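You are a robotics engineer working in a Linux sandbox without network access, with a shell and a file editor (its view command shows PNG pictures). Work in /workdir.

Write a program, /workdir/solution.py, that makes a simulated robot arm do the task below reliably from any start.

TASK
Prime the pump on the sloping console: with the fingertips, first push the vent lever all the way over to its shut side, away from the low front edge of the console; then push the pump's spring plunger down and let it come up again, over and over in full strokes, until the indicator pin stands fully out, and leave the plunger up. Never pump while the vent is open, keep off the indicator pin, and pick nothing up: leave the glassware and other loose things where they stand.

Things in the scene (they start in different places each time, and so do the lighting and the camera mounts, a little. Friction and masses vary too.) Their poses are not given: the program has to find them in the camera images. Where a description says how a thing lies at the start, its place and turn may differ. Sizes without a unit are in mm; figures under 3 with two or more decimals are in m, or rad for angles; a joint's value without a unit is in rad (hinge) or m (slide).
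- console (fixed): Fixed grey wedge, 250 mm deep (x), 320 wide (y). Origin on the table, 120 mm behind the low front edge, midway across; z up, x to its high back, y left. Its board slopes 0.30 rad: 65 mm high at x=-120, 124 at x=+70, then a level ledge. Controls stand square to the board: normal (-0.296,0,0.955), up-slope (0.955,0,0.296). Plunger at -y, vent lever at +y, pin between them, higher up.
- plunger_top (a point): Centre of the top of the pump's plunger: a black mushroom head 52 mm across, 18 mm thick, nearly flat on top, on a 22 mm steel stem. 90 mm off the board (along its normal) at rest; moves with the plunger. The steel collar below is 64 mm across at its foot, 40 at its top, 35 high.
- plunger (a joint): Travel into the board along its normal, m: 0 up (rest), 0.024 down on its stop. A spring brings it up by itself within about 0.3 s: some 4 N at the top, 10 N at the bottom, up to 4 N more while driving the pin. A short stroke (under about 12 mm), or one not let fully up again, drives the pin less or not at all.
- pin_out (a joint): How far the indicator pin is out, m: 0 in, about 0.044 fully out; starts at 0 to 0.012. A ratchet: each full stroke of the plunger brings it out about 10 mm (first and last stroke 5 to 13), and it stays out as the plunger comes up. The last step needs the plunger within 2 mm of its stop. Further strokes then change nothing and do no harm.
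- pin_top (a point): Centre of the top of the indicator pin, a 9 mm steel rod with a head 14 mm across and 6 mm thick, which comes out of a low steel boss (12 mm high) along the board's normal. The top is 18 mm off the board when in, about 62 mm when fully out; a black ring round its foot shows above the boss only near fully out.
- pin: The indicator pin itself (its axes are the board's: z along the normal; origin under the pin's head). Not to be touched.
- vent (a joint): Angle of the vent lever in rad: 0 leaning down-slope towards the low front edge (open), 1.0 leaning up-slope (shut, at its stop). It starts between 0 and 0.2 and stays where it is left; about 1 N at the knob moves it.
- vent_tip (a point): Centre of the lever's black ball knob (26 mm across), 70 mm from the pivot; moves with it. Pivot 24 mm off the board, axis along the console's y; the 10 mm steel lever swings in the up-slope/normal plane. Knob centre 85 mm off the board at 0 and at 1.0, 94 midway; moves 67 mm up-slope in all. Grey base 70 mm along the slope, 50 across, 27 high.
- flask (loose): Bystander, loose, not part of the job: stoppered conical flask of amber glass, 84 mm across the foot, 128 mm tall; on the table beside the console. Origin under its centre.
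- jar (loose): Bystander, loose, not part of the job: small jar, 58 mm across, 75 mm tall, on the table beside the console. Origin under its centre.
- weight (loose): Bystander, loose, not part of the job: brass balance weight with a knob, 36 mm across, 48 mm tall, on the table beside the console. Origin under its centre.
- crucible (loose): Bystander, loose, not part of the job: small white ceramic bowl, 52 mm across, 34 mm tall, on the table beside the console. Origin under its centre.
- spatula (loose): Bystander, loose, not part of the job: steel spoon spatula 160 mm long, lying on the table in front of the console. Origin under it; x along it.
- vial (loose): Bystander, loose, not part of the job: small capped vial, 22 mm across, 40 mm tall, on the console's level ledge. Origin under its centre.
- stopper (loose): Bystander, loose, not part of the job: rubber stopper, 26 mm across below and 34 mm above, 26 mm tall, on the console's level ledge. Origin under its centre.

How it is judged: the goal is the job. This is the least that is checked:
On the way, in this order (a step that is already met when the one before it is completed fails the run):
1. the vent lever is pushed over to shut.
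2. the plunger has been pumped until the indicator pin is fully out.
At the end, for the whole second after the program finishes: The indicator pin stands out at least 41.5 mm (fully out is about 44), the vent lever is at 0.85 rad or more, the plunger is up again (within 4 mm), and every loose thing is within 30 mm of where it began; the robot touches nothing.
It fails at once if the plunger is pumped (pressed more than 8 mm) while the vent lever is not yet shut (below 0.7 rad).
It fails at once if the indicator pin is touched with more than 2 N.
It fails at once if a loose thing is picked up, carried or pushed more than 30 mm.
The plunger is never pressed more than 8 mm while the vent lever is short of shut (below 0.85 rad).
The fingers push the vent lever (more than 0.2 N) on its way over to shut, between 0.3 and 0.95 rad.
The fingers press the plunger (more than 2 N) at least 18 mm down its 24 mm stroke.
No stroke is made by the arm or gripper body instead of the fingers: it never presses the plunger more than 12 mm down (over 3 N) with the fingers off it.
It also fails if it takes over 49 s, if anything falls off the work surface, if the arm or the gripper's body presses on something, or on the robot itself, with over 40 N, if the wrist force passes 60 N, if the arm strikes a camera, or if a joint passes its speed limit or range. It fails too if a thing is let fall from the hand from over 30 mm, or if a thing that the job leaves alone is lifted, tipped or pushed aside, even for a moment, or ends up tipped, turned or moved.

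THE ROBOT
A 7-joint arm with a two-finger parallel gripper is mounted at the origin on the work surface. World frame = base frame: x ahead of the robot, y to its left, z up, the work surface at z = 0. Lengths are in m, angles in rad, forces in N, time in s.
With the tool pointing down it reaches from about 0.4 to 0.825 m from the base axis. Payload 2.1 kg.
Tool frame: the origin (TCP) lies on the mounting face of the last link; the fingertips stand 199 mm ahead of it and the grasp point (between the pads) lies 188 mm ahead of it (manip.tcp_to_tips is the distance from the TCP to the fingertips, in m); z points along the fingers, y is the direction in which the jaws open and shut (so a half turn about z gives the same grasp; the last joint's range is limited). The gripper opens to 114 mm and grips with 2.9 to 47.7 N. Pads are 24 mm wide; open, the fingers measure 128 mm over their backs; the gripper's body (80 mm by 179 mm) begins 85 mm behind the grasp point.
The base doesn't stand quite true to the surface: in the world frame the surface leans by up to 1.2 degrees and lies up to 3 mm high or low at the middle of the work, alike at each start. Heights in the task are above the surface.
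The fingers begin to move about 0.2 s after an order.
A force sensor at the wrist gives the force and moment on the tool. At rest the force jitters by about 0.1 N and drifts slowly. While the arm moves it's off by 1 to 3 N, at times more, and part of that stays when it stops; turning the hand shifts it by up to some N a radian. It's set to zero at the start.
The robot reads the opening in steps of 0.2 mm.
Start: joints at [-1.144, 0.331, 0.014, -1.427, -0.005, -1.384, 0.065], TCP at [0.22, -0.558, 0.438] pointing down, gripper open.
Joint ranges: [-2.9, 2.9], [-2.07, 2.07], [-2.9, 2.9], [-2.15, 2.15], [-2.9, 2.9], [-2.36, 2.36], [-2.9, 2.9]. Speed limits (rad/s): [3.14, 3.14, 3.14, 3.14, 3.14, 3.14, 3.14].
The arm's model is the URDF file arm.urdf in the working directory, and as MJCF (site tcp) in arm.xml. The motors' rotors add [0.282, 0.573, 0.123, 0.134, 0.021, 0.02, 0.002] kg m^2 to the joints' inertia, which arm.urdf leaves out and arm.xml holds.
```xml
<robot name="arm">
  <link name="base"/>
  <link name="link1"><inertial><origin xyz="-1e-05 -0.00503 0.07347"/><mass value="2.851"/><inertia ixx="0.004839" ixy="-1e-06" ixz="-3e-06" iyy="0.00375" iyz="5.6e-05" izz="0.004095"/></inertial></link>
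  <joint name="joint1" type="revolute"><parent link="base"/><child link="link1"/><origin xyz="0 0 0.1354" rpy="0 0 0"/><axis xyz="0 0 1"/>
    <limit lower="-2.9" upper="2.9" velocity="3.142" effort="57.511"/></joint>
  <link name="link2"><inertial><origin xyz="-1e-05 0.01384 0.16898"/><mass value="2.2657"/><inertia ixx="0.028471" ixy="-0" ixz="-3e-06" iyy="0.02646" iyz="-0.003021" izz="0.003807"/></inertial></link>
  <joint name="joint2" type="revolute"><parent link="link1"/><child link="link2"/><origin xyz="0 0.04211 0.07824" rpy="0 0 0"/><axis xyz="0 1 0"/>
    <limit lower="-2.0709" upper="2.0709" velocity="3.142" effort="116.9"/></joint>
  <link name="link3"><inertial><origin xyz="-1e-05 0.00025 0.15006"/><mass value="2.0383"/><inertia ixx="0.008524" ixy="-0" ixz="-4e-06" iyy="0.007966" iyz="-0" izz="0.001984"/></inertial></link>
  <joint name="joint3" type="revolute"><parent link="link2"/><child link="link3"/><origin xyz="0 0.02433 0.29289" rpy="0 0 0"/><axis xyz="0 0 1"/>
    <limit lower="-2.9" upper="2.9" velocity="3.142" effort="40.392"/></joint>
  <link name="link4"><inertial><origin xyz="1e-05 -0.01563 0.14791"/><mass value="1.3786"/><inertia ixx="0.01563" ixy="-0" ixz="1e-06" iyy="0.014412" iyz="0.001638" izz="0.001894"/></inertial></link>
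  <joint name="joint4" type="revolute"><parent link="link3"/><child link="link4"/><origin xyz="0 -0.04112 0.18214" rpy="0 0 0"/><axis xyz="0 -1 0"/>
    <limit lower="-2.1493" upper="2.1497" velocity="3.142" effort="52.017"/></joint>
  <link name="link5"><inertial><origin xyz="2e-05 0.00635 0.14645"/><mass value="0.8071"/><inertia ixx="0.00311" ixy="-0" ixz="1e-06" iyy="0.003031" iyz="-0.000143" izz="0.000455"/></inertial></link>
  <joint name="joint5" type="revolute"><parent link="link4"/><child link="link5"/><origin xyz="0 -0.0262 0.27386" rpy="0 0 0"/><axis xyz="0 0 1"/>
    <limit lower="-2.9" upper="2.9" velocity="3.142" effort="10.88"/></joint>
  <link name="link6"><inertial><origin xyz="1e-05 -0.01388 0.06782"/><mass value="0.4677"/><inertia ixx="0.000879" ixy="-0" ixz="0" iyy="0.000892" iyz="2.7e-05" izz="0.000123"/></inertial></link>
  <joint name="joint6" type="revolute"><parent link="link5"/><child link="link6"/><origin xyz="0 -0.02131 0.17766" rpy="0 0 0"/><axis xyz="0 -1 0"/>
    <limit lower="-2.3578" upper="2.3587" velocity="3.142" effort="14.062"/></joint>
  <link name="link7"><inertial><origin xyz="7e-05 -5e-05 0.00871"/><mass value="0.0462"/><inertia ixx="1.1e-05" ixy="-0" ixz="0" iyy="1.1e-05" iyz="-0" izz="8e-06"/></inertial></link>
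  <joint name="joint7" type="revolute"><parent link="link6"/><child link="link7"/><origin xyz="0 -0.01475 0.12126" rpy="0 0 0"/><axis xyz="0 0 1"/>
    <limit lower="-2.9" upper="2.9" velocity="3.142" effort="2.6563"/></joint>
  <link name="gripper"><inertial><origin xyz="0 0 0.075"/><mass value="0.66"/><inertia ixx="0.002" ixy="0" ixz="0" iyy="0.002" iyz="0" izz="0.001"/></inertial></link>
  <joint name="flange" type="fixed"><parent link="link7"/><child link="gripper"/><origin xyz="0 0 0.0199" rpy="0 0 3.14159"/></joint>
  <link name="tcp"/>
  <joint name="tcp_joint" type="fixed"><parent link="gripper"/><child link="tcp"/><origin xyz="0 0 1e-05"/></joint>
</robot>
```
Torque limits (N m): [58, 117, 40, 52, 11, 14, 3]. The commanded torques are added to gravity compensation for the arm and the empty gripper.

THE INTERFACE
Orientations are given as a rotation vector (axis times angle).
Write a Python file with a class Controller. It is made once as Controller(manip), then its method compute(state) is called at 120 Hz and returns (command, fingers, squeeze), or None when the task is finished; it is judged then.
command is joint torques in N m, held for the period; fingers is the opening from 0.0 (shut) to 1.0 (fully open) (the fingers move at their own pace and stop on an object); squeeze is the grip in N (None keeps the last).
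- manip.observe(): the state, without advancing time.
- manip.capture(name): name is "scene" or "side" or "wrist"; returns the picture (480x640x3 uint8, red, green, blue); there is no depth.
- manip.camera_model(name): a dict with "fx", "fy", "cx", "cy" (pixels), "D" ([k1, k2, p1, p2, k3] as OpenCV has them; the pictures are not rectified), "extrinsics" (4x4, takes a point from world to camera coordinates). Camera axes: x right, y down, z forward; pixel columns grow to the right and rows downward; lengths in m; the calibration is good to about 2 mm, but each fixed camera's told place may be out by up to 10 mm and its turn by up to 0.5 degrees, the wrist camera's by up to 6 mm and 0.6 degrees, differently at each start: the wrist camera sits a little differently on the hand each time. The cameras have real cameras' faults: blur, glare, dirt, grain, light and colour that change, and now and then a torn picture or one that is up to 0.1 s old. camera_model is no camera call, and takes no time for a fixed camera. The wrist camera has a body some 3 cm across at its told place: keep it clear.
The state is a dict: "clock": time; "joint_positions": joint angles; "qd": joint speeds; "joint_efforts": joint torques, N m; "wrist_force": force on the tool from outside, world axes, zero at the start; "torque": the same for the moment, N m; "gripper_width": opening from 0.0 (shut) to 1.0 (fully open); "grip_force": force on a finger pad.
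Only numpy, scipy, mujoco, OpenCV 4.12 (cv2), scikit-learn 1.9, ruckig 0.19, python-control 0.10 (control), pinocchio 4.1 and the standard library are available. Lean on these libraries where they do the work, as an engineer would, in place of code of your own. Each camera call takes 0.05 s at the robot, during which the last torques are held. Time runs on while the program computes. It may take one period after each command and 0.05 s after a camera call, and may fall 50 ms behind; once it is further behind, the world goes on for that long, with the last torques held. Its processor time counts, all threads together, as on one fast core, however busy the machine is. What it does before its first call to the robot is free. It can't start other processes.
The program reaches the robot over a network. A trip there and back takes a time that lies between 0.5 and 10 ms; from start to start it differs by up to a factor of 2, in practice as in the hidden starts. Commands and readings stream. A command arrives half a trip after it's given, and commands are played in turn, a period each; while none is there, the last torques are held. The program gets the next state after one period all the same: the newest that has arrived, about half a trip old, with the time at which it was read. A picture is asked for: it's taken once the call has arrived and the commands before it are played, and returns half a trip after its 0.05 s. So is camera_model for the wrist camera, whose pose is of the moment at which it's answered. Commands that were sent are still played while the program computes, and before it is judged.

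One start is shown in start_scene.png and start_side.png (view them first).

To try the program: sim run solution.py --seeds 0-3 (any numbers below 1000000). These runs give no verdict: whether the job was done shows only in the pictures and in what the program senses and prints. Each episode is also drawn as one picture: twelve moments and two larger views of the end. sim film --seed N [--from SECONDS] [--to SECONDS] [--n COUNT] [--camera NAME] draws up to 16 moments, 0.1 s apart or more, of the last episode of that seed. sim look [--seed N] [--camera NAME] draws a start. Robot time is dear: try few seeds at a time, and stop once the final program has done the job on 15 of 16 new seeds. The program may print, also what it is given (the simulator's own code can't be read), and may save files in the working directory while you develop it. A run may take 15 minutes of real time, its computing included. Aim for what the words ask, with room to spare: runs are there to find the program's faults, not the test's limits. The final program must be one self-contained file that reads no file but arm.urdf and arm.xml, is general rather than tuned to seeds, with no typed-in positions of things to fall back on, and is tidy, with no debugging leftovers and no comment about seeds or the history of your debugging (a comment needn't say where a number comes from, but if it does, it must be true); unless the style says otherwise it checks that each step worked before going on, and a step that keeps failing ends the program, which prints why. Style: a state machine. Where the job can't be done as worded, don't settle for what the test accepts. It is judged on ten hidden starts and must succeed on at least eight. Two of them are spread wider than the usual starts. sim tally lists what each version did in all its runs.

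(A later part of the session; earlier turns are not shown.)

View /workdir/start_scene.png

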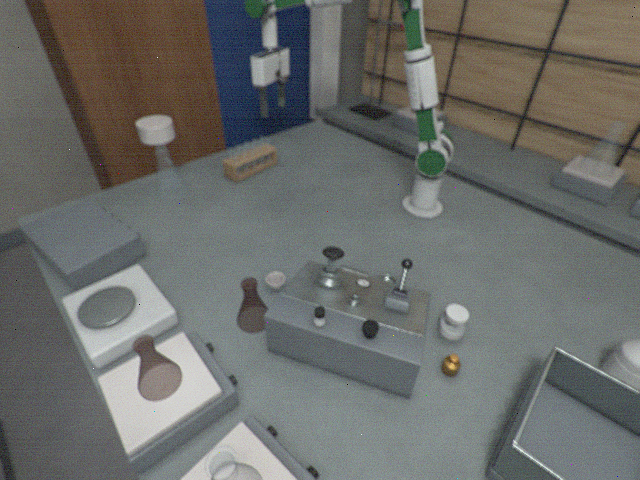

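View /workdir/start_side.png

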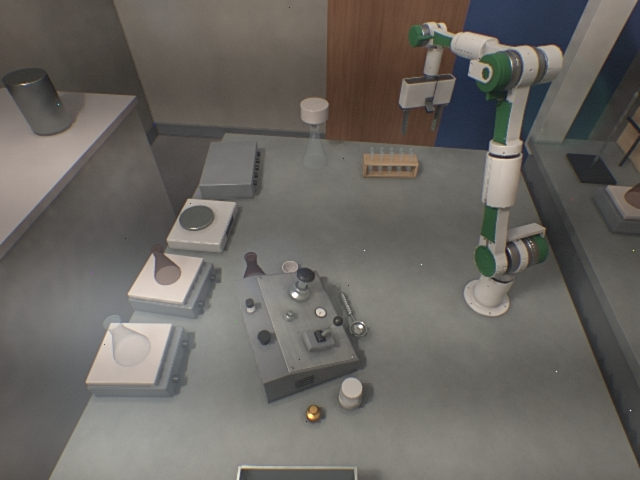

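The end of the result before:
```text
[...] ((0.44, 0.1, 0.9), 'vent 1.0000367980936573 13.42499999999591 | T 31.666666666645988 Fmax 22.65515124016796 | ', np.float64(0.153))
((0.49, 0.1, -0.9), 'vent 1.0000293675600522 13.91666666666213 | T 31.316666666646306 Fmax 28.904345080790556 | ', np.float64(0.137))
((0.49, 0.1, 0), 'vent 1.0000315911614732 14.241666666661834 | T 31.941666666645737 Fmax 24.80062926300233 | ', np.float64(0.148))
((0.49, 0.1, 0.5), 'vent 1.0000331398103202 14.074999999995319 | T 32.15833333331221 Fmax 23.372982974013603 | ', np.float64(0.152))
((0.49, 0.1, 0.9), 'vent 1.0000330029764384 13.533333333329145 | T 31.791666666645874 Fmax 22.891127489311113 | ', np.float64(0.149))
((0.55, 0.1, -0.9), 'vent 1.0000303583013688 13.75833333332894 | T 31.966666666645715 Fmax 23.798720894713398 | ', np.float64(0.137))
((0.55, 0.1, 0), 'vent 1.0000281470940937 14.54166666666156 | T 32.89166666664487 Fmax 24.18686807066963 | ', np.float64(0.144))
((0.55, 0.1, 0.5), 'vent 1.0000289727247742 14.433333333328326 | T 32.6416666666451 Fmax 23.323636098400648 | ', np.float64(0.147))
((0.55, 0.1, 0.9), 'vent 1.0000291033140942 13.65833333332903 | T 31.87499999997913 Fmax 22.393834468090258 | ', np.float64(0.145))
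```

```bash
cd /workdir; cat solution.py; awk 'length>100' solution.py
```

```text
"""Prime the pump: shut the vent lever, then pump the plunger until the indicator pin is out.

The console is found with the wrist camera. The controls are worked with the fingertips under
position control, guarded by the wrist force. The job is the state machine in Controller.
"""
from dataclasses import dataclass, field

import cv2
import mujoco
import numpy as np
import ruckig
from scipy.optimize import least_squares
from scipy.signal import find_peaks
from scipy.spatial.transform import Rotation

cv2.setNumThreads(1)

DT = 1 / 120
JAW_SPAN = 0.114
PAD_WIDTH = 0.024

# The console's build, in its board frame: x up the slope, y left, z along the normal,
# origin on the board above the console's origin.
SLOPE = 0.30
BOARD_HEIGHT = 0.102
PLUNGER_TOP = np.array([-0.035, -0.075, 0.090])
STROKE = 0.024
PIVOT = np.array([-0.029, 0.090, 0.024])
LEVER_LENGTH = 0.070
KNOB_RADIUS = 0.013
PIN_TOP = np.array([0.020, 0.0, 0.018])  # with the pin in
PIN_HEAD = (0.007, 0.007, 0.0005)  # half-axes of its top face
GAUGE = np.array([-0.076, 0.0, 0.004])
# Round landmarks with a rim darker than what lies around it, as ellipsoids: their half-axes.
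LANDMARKS = {"head": (0.026, 0.026, 0.009), "knob": (KNOB_RADIUS,) * 3,
             "gauge": (0.018, 0.018, 0.002)}
MIN_SUPPORT = 0.4  # an outline that the picture's edges support less than this is not seen


class StepFailed(Exception):
    """A step went wrong in a way that trying again would not mend."""


def pose_of(rotation, position):
    pose = np.eye(4)
    pose[:3, :3], pose[:3, 3] = rotation, position
    return pose


def apply(pose, points):
    return points @ pose[:3, :3].T + pose[:3, 3]


def turn(vector):
    return cv2.Rodrigues(np.asarray(vector, float))[0]


def hand_rotation(heading, tilt):
    """Fingers down, camera on the side of `heading`, fingertips swung that way by `tilt`."""
    return turn([0, 0, heading]) @ turn([0, -tilt, 0]) @ np.diag([1.0, -1.0, -1.0])


def leaned(rotation, place, angle):
    """A hand rotation with the fingertips, at `place`, swung away from the base by `angle`."""
    return turn(angle * np.array([place[1], -place[0], 0]) / np.hypot(*place[:2])) @ rotation


def knob_centre(angle):
    return PIVOT + LEVER_LENGTH * np.array([np.sin(angle - 0.5), 0.0, np.cos(angle - 0.5)])


# --------------------------------------------------------------------------------- vision

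class View:
    """An undistorted wrist picture and the fingertip pose at which it was taken."""

    def __init__(self, picture, intrinsics, hand):
        self.K, self.hand = intrinsics, hand
        self.log = np.log(cv2.GaussianBlur(picture.astype(np.float32), (0, 0), 1.0) + 12)
        self.edges = edge_directions(self.log)

    def camera(self, mount):
        return self.hand @ mount

    def project(self, mount, points):
        camera = self.camera(mount)
        rays = (points - camera[:3, 3]) @ camera[:3, :3] @ self.K.T
        return rays[..., :2] / rays[..., 2:]


def edge_directions(image, faint=0.02):
    """The gradient, scaled so that every edge well above `faint` has a length near 1."""
    gx, gy = (cv2.Sobel(image, cv2.CV_32F, *order, scale=1 / 8) for order in ((1, 0), (0, 1)))
    length = cv2.magnitude(gx, gy) + faint
    return cv2.merge([gx / length, gy / length])


@dataclass
class Estimate:
    """What is known of the console, and of where the camera sits on the hand."""
    told_mount: np.ndarray
    # Board origin (3), heading, lean (2), vent angle, mount shift (3), mount turn (3).
    values: np.ndarray = field(default_factory=lambda: np.zeros(13))

    @property
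    def heading(self):
        return self.values[3]

    @property
    def vent(self):
        return self.values[6]

    @vent.setter
    def vent(self, angle):
        self.values[6] = angle

    @property
    def board(self):
        lean = turn([*self.values[4:6], 0])
        return pose_of(lean @ turn([0, 0, self.heading]) @ turn([0, -SLOPE, 0]), self.values[:3])

    @property
    def mount(self):
        return self.told_mount @ pose_of(turn(self.values[10:]), self.values[7:10])

    def centres(self):
        """The landmarks' centres in the board frame."""
        return {"head": PLUNGER_TOP - [0, 0, LANDMARKS["head"][2]],
                "knob": knob_centre(self.vent), "gauge": GAUGE}


def search_console(views, mount):
    """Search the whole work area, at every heading, for the console's landmarks."""
    cell, corner, size = 0.002, np.array([0.25, -0.55]), (320, 560)
    level = Estimate(mount)
    level.values[[2, 6]] = BOARD_HEIGHT, 0.1
    offsets = {name: apply(level.board, c) for name, c in level.centres().items()}
    maps = {}
    for name, offset in offsets.items():
        radius = LANDMARKS[name][0] / cell
        grid = np.mgrid[-16:17, -16:17][::-1].astype(np.float32)
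        distance = np.hypot(*grid)
        ring = np.exp(-0.5 * ((distance - radius) / 0.7) ** 2)
        kernels = grid / np.maximum(distance, 1) * ring / ring.sum()
        cells = np.float32([[0, 0], [size[0], 0], size, [0, size[1]]])
        plane = np.c_[corner + cells * cell, np.full(4, offset[2])]
        total = 0
        for view in views:
            warp = cv2.getPerspectiveTransform(np.float32(view.project(mount, plane)), cells)
            edges = edge_directions(cv2.warpPerspective(view.log, warp, size, borderValue=4.5))
            score = sum(cv2.filter2D(e, -1, k) for e, k in zip(cv2.split(edges), kernels))
            total = total + cv2.dilate(np.maximum(score, 0) ** 2, np.ones((3, 3)))
        maps[name] = cv2.dilate(total, np.ones((7, 7) if name == "knob" else (3, 3)))
    peaks = (maps["head"] == cv2.dilate(maps["head"], np.ones((9, 9)))) & (maps["head"] > 0.1)
    heads = np.argwhere(peaks)[:, ::-1]
    if not len(heads):
        return None
    best = (0.0, None)
    for heading in np.arange(-np.pi, np.pi, 0.025):
        spin = turn([0, 0, heading])[:2]
        origins = heads - spin @ offsets["head"] / cell
        score = 1.0
        for name, offset in offsets.items():
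            at = np.clip(np.rint(origins + spin @ offset / cell), 0, np.subtract(size, 1))
            score = score * (maps[name][tuple(at.astype(int).T[::-1])] + 0.15)
        if score.max() > best[0]:
            best = (score.max(), [*(corner + cell * origins[score.argmax()]), heading])
    level.values[[0, 1, 3]] = best[1]
    return level


def outline(view, estimate, centre, half_axes):
    """Pixels on the outline of an ellipsoid in the board frame, and their outward normals."""
    board, mount = estimate.board, estimate.mount
    eye = (apply(np.linalg.inv(board), view.camera(mount)[:3, 3]) - centre) / half_axes
    across = np.linalg.svd(eye[None])[2][1:]
    angles = np.linspace(0, 2 * np.pi, 48, endpoint=False)
    rim = np.c_[np.cos(angles), np.sin(angles)] @ across * half_axes + centre
    pixels = view.project(mount, apply(board, rim))
    normals = (np.roll(pixels, 1, 0) - np.roll(pixels, -1, 0))[:, ::-1] * [1, -1]
    normals *= np.sign(np.sum(normals * (pixels - pixels.mean(0))))
    return pixels, normals / np.linalg.norm(normals, axis=1, keepdims=True)


def edge_support(edges, pixels, normals):
    """How clearly the picture brightens along the normals at the pixels (sets x points x 2)."""
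    found = cv2.remap(edges, pixels.astype(np.float32), None, cv2.INTER_LINEAR)
    return np.sum(found * normals, axis=-1)


def sight(view, estimate, name, reach):
    """The pixel of a landmark within `reach` pixels of where it is expected, or None."""
    centre = estimate.centres()[name]
    pixels, normals = outline(view, estimate, centre, LANDMARKS[name])
    shifts = np.mgrid[-reach:reach + 1, -reach:reach + 1].reshape(2, -1).T
    score = edge_support(view.edges, pixels + shifts[:, None], normals).mean(axis=1)
    if score.max() < MIN_SUPPORT:
        return None
    near = np.abs(shifts - shifts[score.argmax()]).max(axis=1) <= 3
    shift = np.average(shifts, 0, near * np.maximum(score - 0.9 * score.max(), 0))
    return view.project(estimate.mount, apply(estimate.board, centre)) + shift


def refine_console(views, estimate):
    """Fit the console's pose, the vent angle and the camera's mount to all views together.

    Returns the estimate and, for each landmark, the number of views that agree with it.
    """
    usual = np.array([0, 0, BOARD_HEIGHT, 0, 0, 0, 0.1, 0, 0, 0, 0, 0, 0])
    spread = np.array([np.inf, np.inf, 0.004, np.inf, 0.012, 0.012, 0.15]
                      + [0.003] * 3 + [0.006] * 3)

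    def errors(values):
        trial = Estimate(estimate.told_mount, values)
        board, mount, centres = trial.board, trial.mount, trial.centres()
        return np.array([view.project(mount, apply(board, centres[name])) - pixel
                         for view, name, pixel in seen])

    for reach in (16, 8):
        seen = [(view, name, sight(view, estimate, name, reach))
                for view in views for name in LANDMARKS]
        seen = [s for s in seen if s[2] is not None]
        if not seen:
            return estimate, dict.fromkeys(LANDMARKS, 0)
        fit = least_squares(lambda v: np.r_[errors(v).ravel(), (v - usual) / spread],
                            estimate.values, loss="soft_l1", x_scale=np.minimum(spread, 0.01),
                            ftol=1e-3, max_nfev=15)
        estimate = Estimate(estimate.told_mount, fit.x)
    agree = [name for (_, name, _), e in zip(seen, errors(fit.x)) if np.hypot(*e) < 3]
    return estimate, {name: agree.count(name) for name in LANDMARKS}


def track_in_picture(view, estimate, start, end):
    """The picture's direction from one board point to another, and small shifts across it."""
    pixels = view.project(estimate.mount, apply(estimate.board, np.array([start, end])))
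    along = (pixels[1] - pixels[0]) / np.linalg.norm(pixels[1] - pixels[0])
    return along, np.arange(-3, 4)[:, None, None] * np.array([along[1], -along[0]])


def measure_vent(view, estimate):
    """The lever's angle, from where on its arc the knob is seen, or None."""
    _, shifts = track_in_picture(view, estimate, knob_centre(0.8), knob_centre(1))
    angles = np.arange(-0.1, 1.15, 0.02)
    rims = (outline(view, estimate, knob_centre(a), LANDMARKS["knob"]) for a in angles)
    scores = [edge_support(view.edges, pixels + shifts, normals).mean(axis=1).max()
              for pixels, normals in rims]
    return angles[np.argmax(scores)] if max(scores) >= MIN_SUPPORT else None


def measure_pin(view, estimate):
    """How far the pin is out, or None: the last place on its axis that shows the head's far rim.

    It is steel in front of steel, so faint edges count, whichever side is the brighter.
    """
    edges = edge_directions(view.log, faint=0.004)
    outwards, shifts = track_in_picture(view, estimate, PIN_TOP, PIN_TOP + [0, 0, 0.04])
    lengths = np.arange(-0.004, 0.052, 0.001)
    scores = []
    for length in lengths:
        pixels, normals = outline(view, estimate, PIN_TOP + [0, 0, length], PIN_HEAD)
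        far = normals @ outwards > -0.2
        support = edge_support(edges, pixels[far] + shifts, normals[far])
        scores.append(np.mean(support ** 2, axis=1).max())
    peaks, _ = find_peaks(scores, height=MIN_SUPPORT, prominence=0.05)
    return lengths[peaks[-1]] if len(peaks) else None


# ------------------------------------------------------------------------------------ arm

class Arm:
    """Joint servo and motions. Poses are those of the point between the fingertips.

    The motions are generators, advanced once per control period.
    """
    DRY_FRICTION = np.array([1.25, 3.35, 0.9, 2.25, 0.25, 0.27, 0.05])
    VISCOUS_FRICTION = np.array([1.7, 2.5, 1.5, 1.25, 0.8, 0.87, 0.32])
    TORQUE_LIMITS = np.array([57, 116, 40, 52, 10.8, 14, 2.6])
    EXTRA_STIFFNESS = np.array([0, 0, 20, 20, 20, 20, 5.0])
    BANDWIDTH = 15.0
    RANGE_MARGIN = 0.06
    LEAST_ELBOW_BEND = 0.3

    def __init__(self, tips):
        self.model = mujoco.MjModel.from_xml_path("arm.xml")
        self.model.opt.gravity[:] = 0
        self.model.site_pos[0, 2] += tips
        self.model.site_sameframe[0] = 0
        self.data = mujoco.MjData(self.model)
        self.state = self.q = None
        self.speed, self.acceleration = np.zeros((2, 7))
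        self.force, self.force_zero = np.zeros((2, 3))
        self.bearing = np.zeros(3)  # a load in this direction is mostly carried, not yielded to
        self.resting = False

    def kinematics(self, q):
        self.data.qpos[:] = q
        mujoco.mj_kinematics(self.model, self.data)
        mujoco.mj_comPos(self.model, self.data)
        jacobian = np.zeros((6, 7))
        mujoco.mj_jacSite(self.model, self.data, jacobian[:3], jacobian[3:], 0)
        return pose_of(self.data.site_xmat[0].reshape(3, 3), self.data.site_xpos[0]), jacobian

    def solve(self, pose):
        """Joint angles for a pose with the third joint kept still, or None if out of reach."""
        q = self.q.copy()
        for _ in range(40):
            now, jacobian = self.kinematics(q)
            error = np.r_[pose[:3, 3] - now[:3, 3],
                          Rotation.from_matrix(pose[:3, :3] @ now[:3, :3].T).as_rotvec()]
            if np.abs(error).max() < 1e-7:
                inside = np.abs(q) < self.model.jnt_range[:, 1] - self.RANGE_MARGIN
                return q if inside.all() and abs(q[3]) > self.LEAST_ELBOW_BEND else None
            jacobian[:, 2] = 0
            step = jacobian.T @ np.linalg.solve(jacobian @ jacobian.T + 1e-6 * np.eye(6), error)
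            q += step / max(1, np.abs(step).max() / 0.3)
        return None

    @property
    def pose(self):
        return self.kinematics(self.state["joint_positions"])[0]

    @property
    def set_pose(self):
        return self.kinematics(self.q)[0]

    @property
    def contact(self):
        """The smoothed force on the hand since it was last zeroed."""
        return self.force - self.force_zero

    def sense(self, state):
        self.state = state
        self.force += 0.4 * (state["wrist_force"] - self.force)
        if self.q is None:
            self.q = np.array(state["joint_positions"])

    def torques(self):
        if self.resting:  # gravity compensation and friction hold the arm
            return np.zeros(7)
        q = self.state["joint_positions"]
        error, lag = self.q - q, self.speed - self.state["qd"]
        jacobian = self.kinematics(q)[1]
        self.data.qvel[:] = self.speed
        mujoco.mj_forward(self.model, self.data)
        self.data.qacc[:] = (self.acceleration + self.BANDWIDTH ** 2 * error
                             + 1.6 * self.BANDWIDTH * lag)
        torque = np.zeros(7)
        mujoco.mj_rne(self.model, self.data, 1, torque)
        torque += self.model.dof_armature * self.data.qacc + self.EXTRA_STIFFNESS * error
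        torque += self.VISCOUS_FRICTION * self.speed
        torque += 0.9 * self.DRY_FRICTION * np.tanh((self.speed + 10 * error) / 0.02)
        load = np.clip(0.8 * self.contact @ self.bearing, 0, 20)
        torque -= jacobian[:3].T @ self.bearing * load
        return np.clip(torque, -self.TORQUE_LIMITS, self.TORQUE_LIMITS)

    def wait(self, seconds):
        self.speed, self.acceleration = np.zeros((2, 7))
        for _ in range(round(seconds / DT)):
            yield

    def zero_force(self):
        readings = []
        for _ in self.wait(0.15):
            yield
            readings.append(self.state["wrist_force"])
        self.force_zero = np.mean(readings[len(readings) // 2:], axis=0)

    @staticmethod
    def profile(start, goal, speed, acceleration):
        """Position, speed and acceleration in each period of a smooth move from rest to rest."""
        count = len(start)
        request, plan = ruckig.InputParameter(count), ruckig.Trajectory(count)
        request.current_position, request.target_position = list(start), list(goal)
        limits = (speed, acceleration, 8 * acceleration)
        request.max_velocity, request.max_acceleration, request.max_jerk = (
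            list(np.broadcast_to(limit, count)) for limit in limits)
        request.synchronization = ruckig.Synchronization.Phase
        ruckig.Ruckig(count).calculate(request, plan)
        for time in np.arange(DT, plan.duration + DT, DT):
            yield np.array(plan.at_time(min(time, plan.duration)))

    def reach(self, pose):
        q = self.solve(pose)
        if q is None:
            raise StepFailed(f"the arm cannot reach {pose[:3, 3].round(3)}")
        return q

    def can_reach(self, rotation, points):
        return all(self.solve(pose_of(rotation, point)) is not None for point in points)

    def travel(self, pose):
        """Move through free space, straight in the joints."""
        self.resting = False
        speeds = np.array([1.3, 1.0, 1.0, 1.3, 1.6, 1.6, 2.2])
        for sample in self.profile(self.q, self.reach(pose), speeds, 3 * speeds):
            self.q, self.speed, self.acceleration = sample
            yield
        yield from self.wait(0)

    def follow(self, path, length, speed, until=lambda: False):
        """Move the fingertips along path(0..length); True if `until` ended the move."""
        pose = self.set_pose
        for (distance,), _, _ in self.profile([0.0], [length], speed, 0.8):
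            if until():
                yield from self.wait(0)
                return True
            pose[:3, 3] = path(distance)
            q = self.reach(pose)
            rate = (q - self.q) / DT
            self.acceleration = np.clip((rate - self.speed) / DT, -4, 4)
            self.q, self.speed = q, rate
            yield
        yield from self.wait(0)
        return until()

    def line(self, goal, speed, until=lambda: False):
        start = self.set_pose[:3, 3]
        length = max(np.linalg.norm(goal - start), 1e-6)
        return (yield from self.follow(lambda d: start + (goal - start) * d / length,
                                       length, speed, until))


# ------------------------------------------------------------------------------------ job

class Controller:
    """The state machine. Each state is a generator that returns the name of the next state.

    survey > locate > shut_vent > check_vent > go_to_plunger > stroke (repeated) > check_result
    """
    # For each state: how often it may be entered, and the time that must be left for it, in s.
    STATES = {"survey": (3, 6), "locate": (3, 6), "shut_vent": (3, 8), "check_vent": (4, 3),
              "go_to_plunger": (3, 6), "stroke": (9, 3.5), "check_result": (6, 3)}
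    TIME_LIMIT = 48.0
    SWIVELS = (0.0, 0.7, -0.7)
    VENT_SHUT = 0.9
    PIN_OUT = 0.0415
    LEVER_FORCE = 7.0  # well over what moves the lever
    STOP_FORCE = 20.0  # well over what the plunger's spring and the pin resist with
    IDLE_DROP = 2.0  # a stroke this much lighter than the heaviest no longer drives the pin
    ENOUGH_STROKES = 6  # more than the pin needs from fully in

    def __init__(self, manip):
        self.manip = manip
        self.arm = Arm(manip.tcp_to_tips)
        self.arm.sense(manip.observe())
        camera = manip.camera_model("wrist")
        self.K = np.array([[camera["fx"], 0, camera["cx"]],
                           [0, camera["fy"], camera["cy"]], [0, 0, 1]])
        self.undistortion = cv2.initUndistortRectifyMap(
            self.K, np.array(camera["D"]), None, self.K, (640, 480), cv2.CV_32FC1)
        self.estimate = Estimate(np.linalg.inv(camera["extrinsics"] @ self.arm.pose))
        self.views, self.stroke_loads = [], []
        self.bad_strokes = 0
        self.gap = 0.0
        self.trouble = "none"
        self.entered = dict.fromkeys(self.STATES, 0)
        self.machine = self.run()

    def compute(self, state):
        self.arm.sense(state)
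        try:
            next(self.machine)
        except StopIteration:
            return None
        return self.arm.torques(), self.gap / JAW_SPAN, 20.0

    def run(self):
        state = "survey"
        try:
            while state != "done":
                attempts, seconds = self.STATES[state]
                self.entered[state] += 1
                if self.entered[state] > attempts:
                    raise StepFailed(f"too many attempts (last trouble: {self.trouble})")
                if self.arm.state["clock"] + seconds > self.TIME_LIMIT:
                    raise StepFailed(f"no time left (last trouble: {self.trouble})")
                state = yield from getattr(self, state)()
        except StepFailed as failure:
            print(f"Gave up in state '{state}': {failure}")
            yield from self.arm.wait(0.2)

    # Helpers

    def retry(self, state, trouble):
        self.trouble = trouble
        print(f"{self.arm.state['clock']:.1f} s: {trouble}")
        return state

    def point(self, on_board):
        return apply(self.estimate.board, np.asarray(on_board, float))

    def look(self, pose):
        """Go to a pose and take a picture, once even a stale one would show the same."""
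        yield from self.arm.travel(pose)
        yield from self.arm.wait(0.2)
        self.arm.resting = True
        yield from self.arm.wait(0.08)
        picture = cv2.cvtColor(self.manip.capture("wrist"), cv2.COLOR_RGB2GRAY)
        return View(cv2.remap(picture, *self.undistortion, cv2.INTER_LINEAR), self.K, self.arm.pose)

    def look_at(self, on_board, distance, swivel, tilt):
        """Photograph a point of the console, leaning the hand out or in if the reach needs it."""
        target = self.point(on_board)
        in_hand = apply(self.estimate.told_mount, distance * np.array([0, -0.22, 1]))
        wanted = hand_rotation(self.estimate.heading + swivel, tilt)
        for lean in sorted(np.linspace(-0.5, 0.5, 21), key=abs):
            rotation = leaned(wanted, target, lean)
            tips = target - rotation @ in_hand
            if self.arm.can_reach(rotation, [tips]):
                return (yield from self.look(pose_of(rotation, tips)))
        raise StepFailed("the console is out of the arm's reach")

    def inspect(self, attempt=1):
        """Photograph the controls from behind, at a slant that shows how far they stand out.

        Glare depends on the viewpoint, so each attempt takes the next one.
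        """
        swivel = self.SWIVELS[(attempt - 1) % len(self.SWIVELS)]
        return (yield from self.look_at(PIN_TOP + [-0.01, 0.02, 0.02], 0.33, swivel, -0.3))

    def working_rotation(self, points):
        """The hand as nearly square to the board as the arm's reach allows at these points."""
        for tilt in np.linspace(SLOPE, -0.35, 14):
            rotation = hand_rotation(self.estimate.heading, max(tilt, 0))
            rotation = leaned(rotation, points[0], min(tilt, 0))
            if self.arm.can_reach(rotation, points):
                return rotation
        raise StepFailed("the control is out of the arm's reach")

    # States

    def survey(self):
        """Photograph the work area from above and search it for the console."""
        self.views = []
        x = (0.51, 0.58, 0.46)[self.entered["survey"] - 1]  # each attempt from other viewpoints
        for y in (-0.12, 0.17):
            pose = pose_of(hand_rotation(0, 0.25), [x, y, 0.45])
            self.views.append((yield from self.look(pose)))
        found = search_console(self.views, self.estimate.told_mount)
        if found is None:
            return self.retry("survey", "the console was not found")
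        self.estimate, _ = refine_console(self.views, found)
        return "locate"

    def locate(self):
        """Measure the console from close by; swivelling the hand reveals the camera's offset."""
        swivel = -1.4 if self.estimate.heading > 0.9 else 1.4  # within the last joint's range
        self.views.append((yield from self.look_at([-0.01, 0.02, 0.06], 0.38, swivel, 0.1)))
        self.views.append((yield from self.look_at([-0.045, 0.01, 0.06], 0.33, 0, 0.2)))
        self.views.append((yield from self.inspect()))
        self.estimate, agree = refine_console(self.views, self.estimate)
        if min(agree["head"], agree["knob"]) < 3 or agree["gauge"] < 2:
            return self.retry("survey", f"too few views agree on the console: {agree}")
        return "shut_vent"

    def shut_vent(self):
        """Push the knob along its arc up to the stop, in the groove between the fingertips."""
        arm, start = self.arm, self.estimate.vent
        rotation = self.working_rotation([self.point(knob_centre(0) - [0.045, 0, 0.025]),
                                          self.point(knob_centre(1) + [0.01, 0, 0.05])])
        ahead, down = rotation[:, 0], rotation[:, 2]
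        run_up, overrun = 0.014, 0.025
        arc = (1 - start) * LEVER_LENGTH

        def path(distance):
            on_arc = np.clip(distance - run_up, 0, arc)
            angle = start + on_arc / LEVER_LENGTH
            # The pads grip the knob, so they rise with its surface as it turns.
            below = 0.011 + KNOB_RADIUS * (1 - angle)
            behind = KNOB_RADIUS + PAD_WIDTH / 2 - (distance - run_up - on_arc)
            return self.point(knob_centre(angle)) + below * down - behind * ahead

        def blocked():
            return np.linalg.norm(arm.contact) > self.LEVER_FORCE

        self.gap = 0.008
        yield from arm.travel(pose_of(rotation, path(0) - 0.06 * down))
        yield from arm.zero_force()
        if not (yield from arm.line(path(0), 0.08, blocked)):
            yield from arm.zero_force()
            yield from arm.follow(path, run_up + arc + overrun, 0.04, blocked)
            yield from arm.line(arm.pose[:3, 3] - 0.012 * ahead, 0.08)
        yield from arm.line(arm.set_pose[:3, 3] - 0.06 * down, 0.2)
        self.gap = 0.0
        return "check_vent"

    def check_vent(self):
        view = yield from self.inspect(self.entered["check_vent"])
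        angle = measure_vent(view, self.estimate)
        if angle is None:
            return self.retry("check_vent", "the vent's knob was not seen")
        self.estimate.vent = angle
        if angle < self.VENT_SHUT:
            return self.retry("shut_vent", f"the vent stands at {angle:.2f} rad")
        return "go_to_plunger"

    def go_to_plunger(self):
        top, normal = self.point(PLUNGER_TOP), self.estimate.board[:3, 2]
        above = top + 0.05 * normal
        rotation = self.working_rotation([above, top - (STROKE + 0.016) * normal])
        yield from self.arm.travel(pose_of(rotation, above))
        yield from self.arm.line(top + 0.01 * normal, 0.12)
        return "stroke"

    def stroke(self):
        """Press the plunger on to its stop and let it up; go on while it still drives the pin."""
        arm = self.arm
        top, normal = self.point(PLUNGER_TOP), self.estimate.board[:3, 2]
        trace = []

        def on_stop():
            trace.append(((top - arm.pose[:3, 3]) @ normal, arm.contact @ normal))
            return trace[-1][1] > self.STOP_FORCE

        yield from arm.zero_force()
        arm.bearing = normal
        stopped = yield from arm.line(top - (STROKE + 0.015) * normal, 0.03, on_stop)
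        yield from arm.wait(0.05)
        yield from arm.line(top + 0.01 * normal, 0.08)
        arm.bearing = np.zeros(3)
        yield from arm.wait(0.2)

        depths, forces = np.transpose(trace)
        if not stopped or abs(depths[-1] - STROKE) > 0.007:
            trouble = f"a stroke ended {depths[-1] * 1000:.0f} mm down at {forces[-1]:.0f} N"
            self.bad_strokes += 1
            if self.bad_strokes > 2:
                raise StepFailed(trouble)
            return self.retry("stroke", trouble)
        loads = self.stroke_loads
        loads.append(forces[np.abs(depths[-1] - depths - 0.008) < 0.005].mean())
        if loads[-1] > max(loads) - self.IDLE_DROP and len(loads) < self.ENOUGH_STROKES:
            return "stroke"
        yield from arm.line(top + 0.05 * normal, 0.2)
        return "check_result"

    def check_result(self):
        attempt = self.entered["check_result"]
        view = yield from self.inspect(attempt)
        pin, vent = measure_pin(view, self.estimate), measure_vent(view, self.estimate)
        if vent is None:
            return self.retry("check_result", "the vent's knob was not seen")
        if vent < self.VENT_SHUT:
            self.estimate.vent = vent
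            return self.retry("shut_vent", f"the vent stands at {vent:.2f} rad")
        if pin is None or pin < self.PIN_OUT:
            return self.retry("check_result" if attempt % len(self.SWIVELS) else "go_to_plunger",
                              "the pin was not seen fully out")
        if sight(view, self.estimate, "head", 2) is None:
            return self.retry("check_result", "the plunger was not seen up")
        print(f"Done after {len(self.stroke_loads)} strokes: vent at {vent:.2f} rad, "
              f"pin {pin * 1000:.0f} mm out, plunger up.")
        return "done"
```

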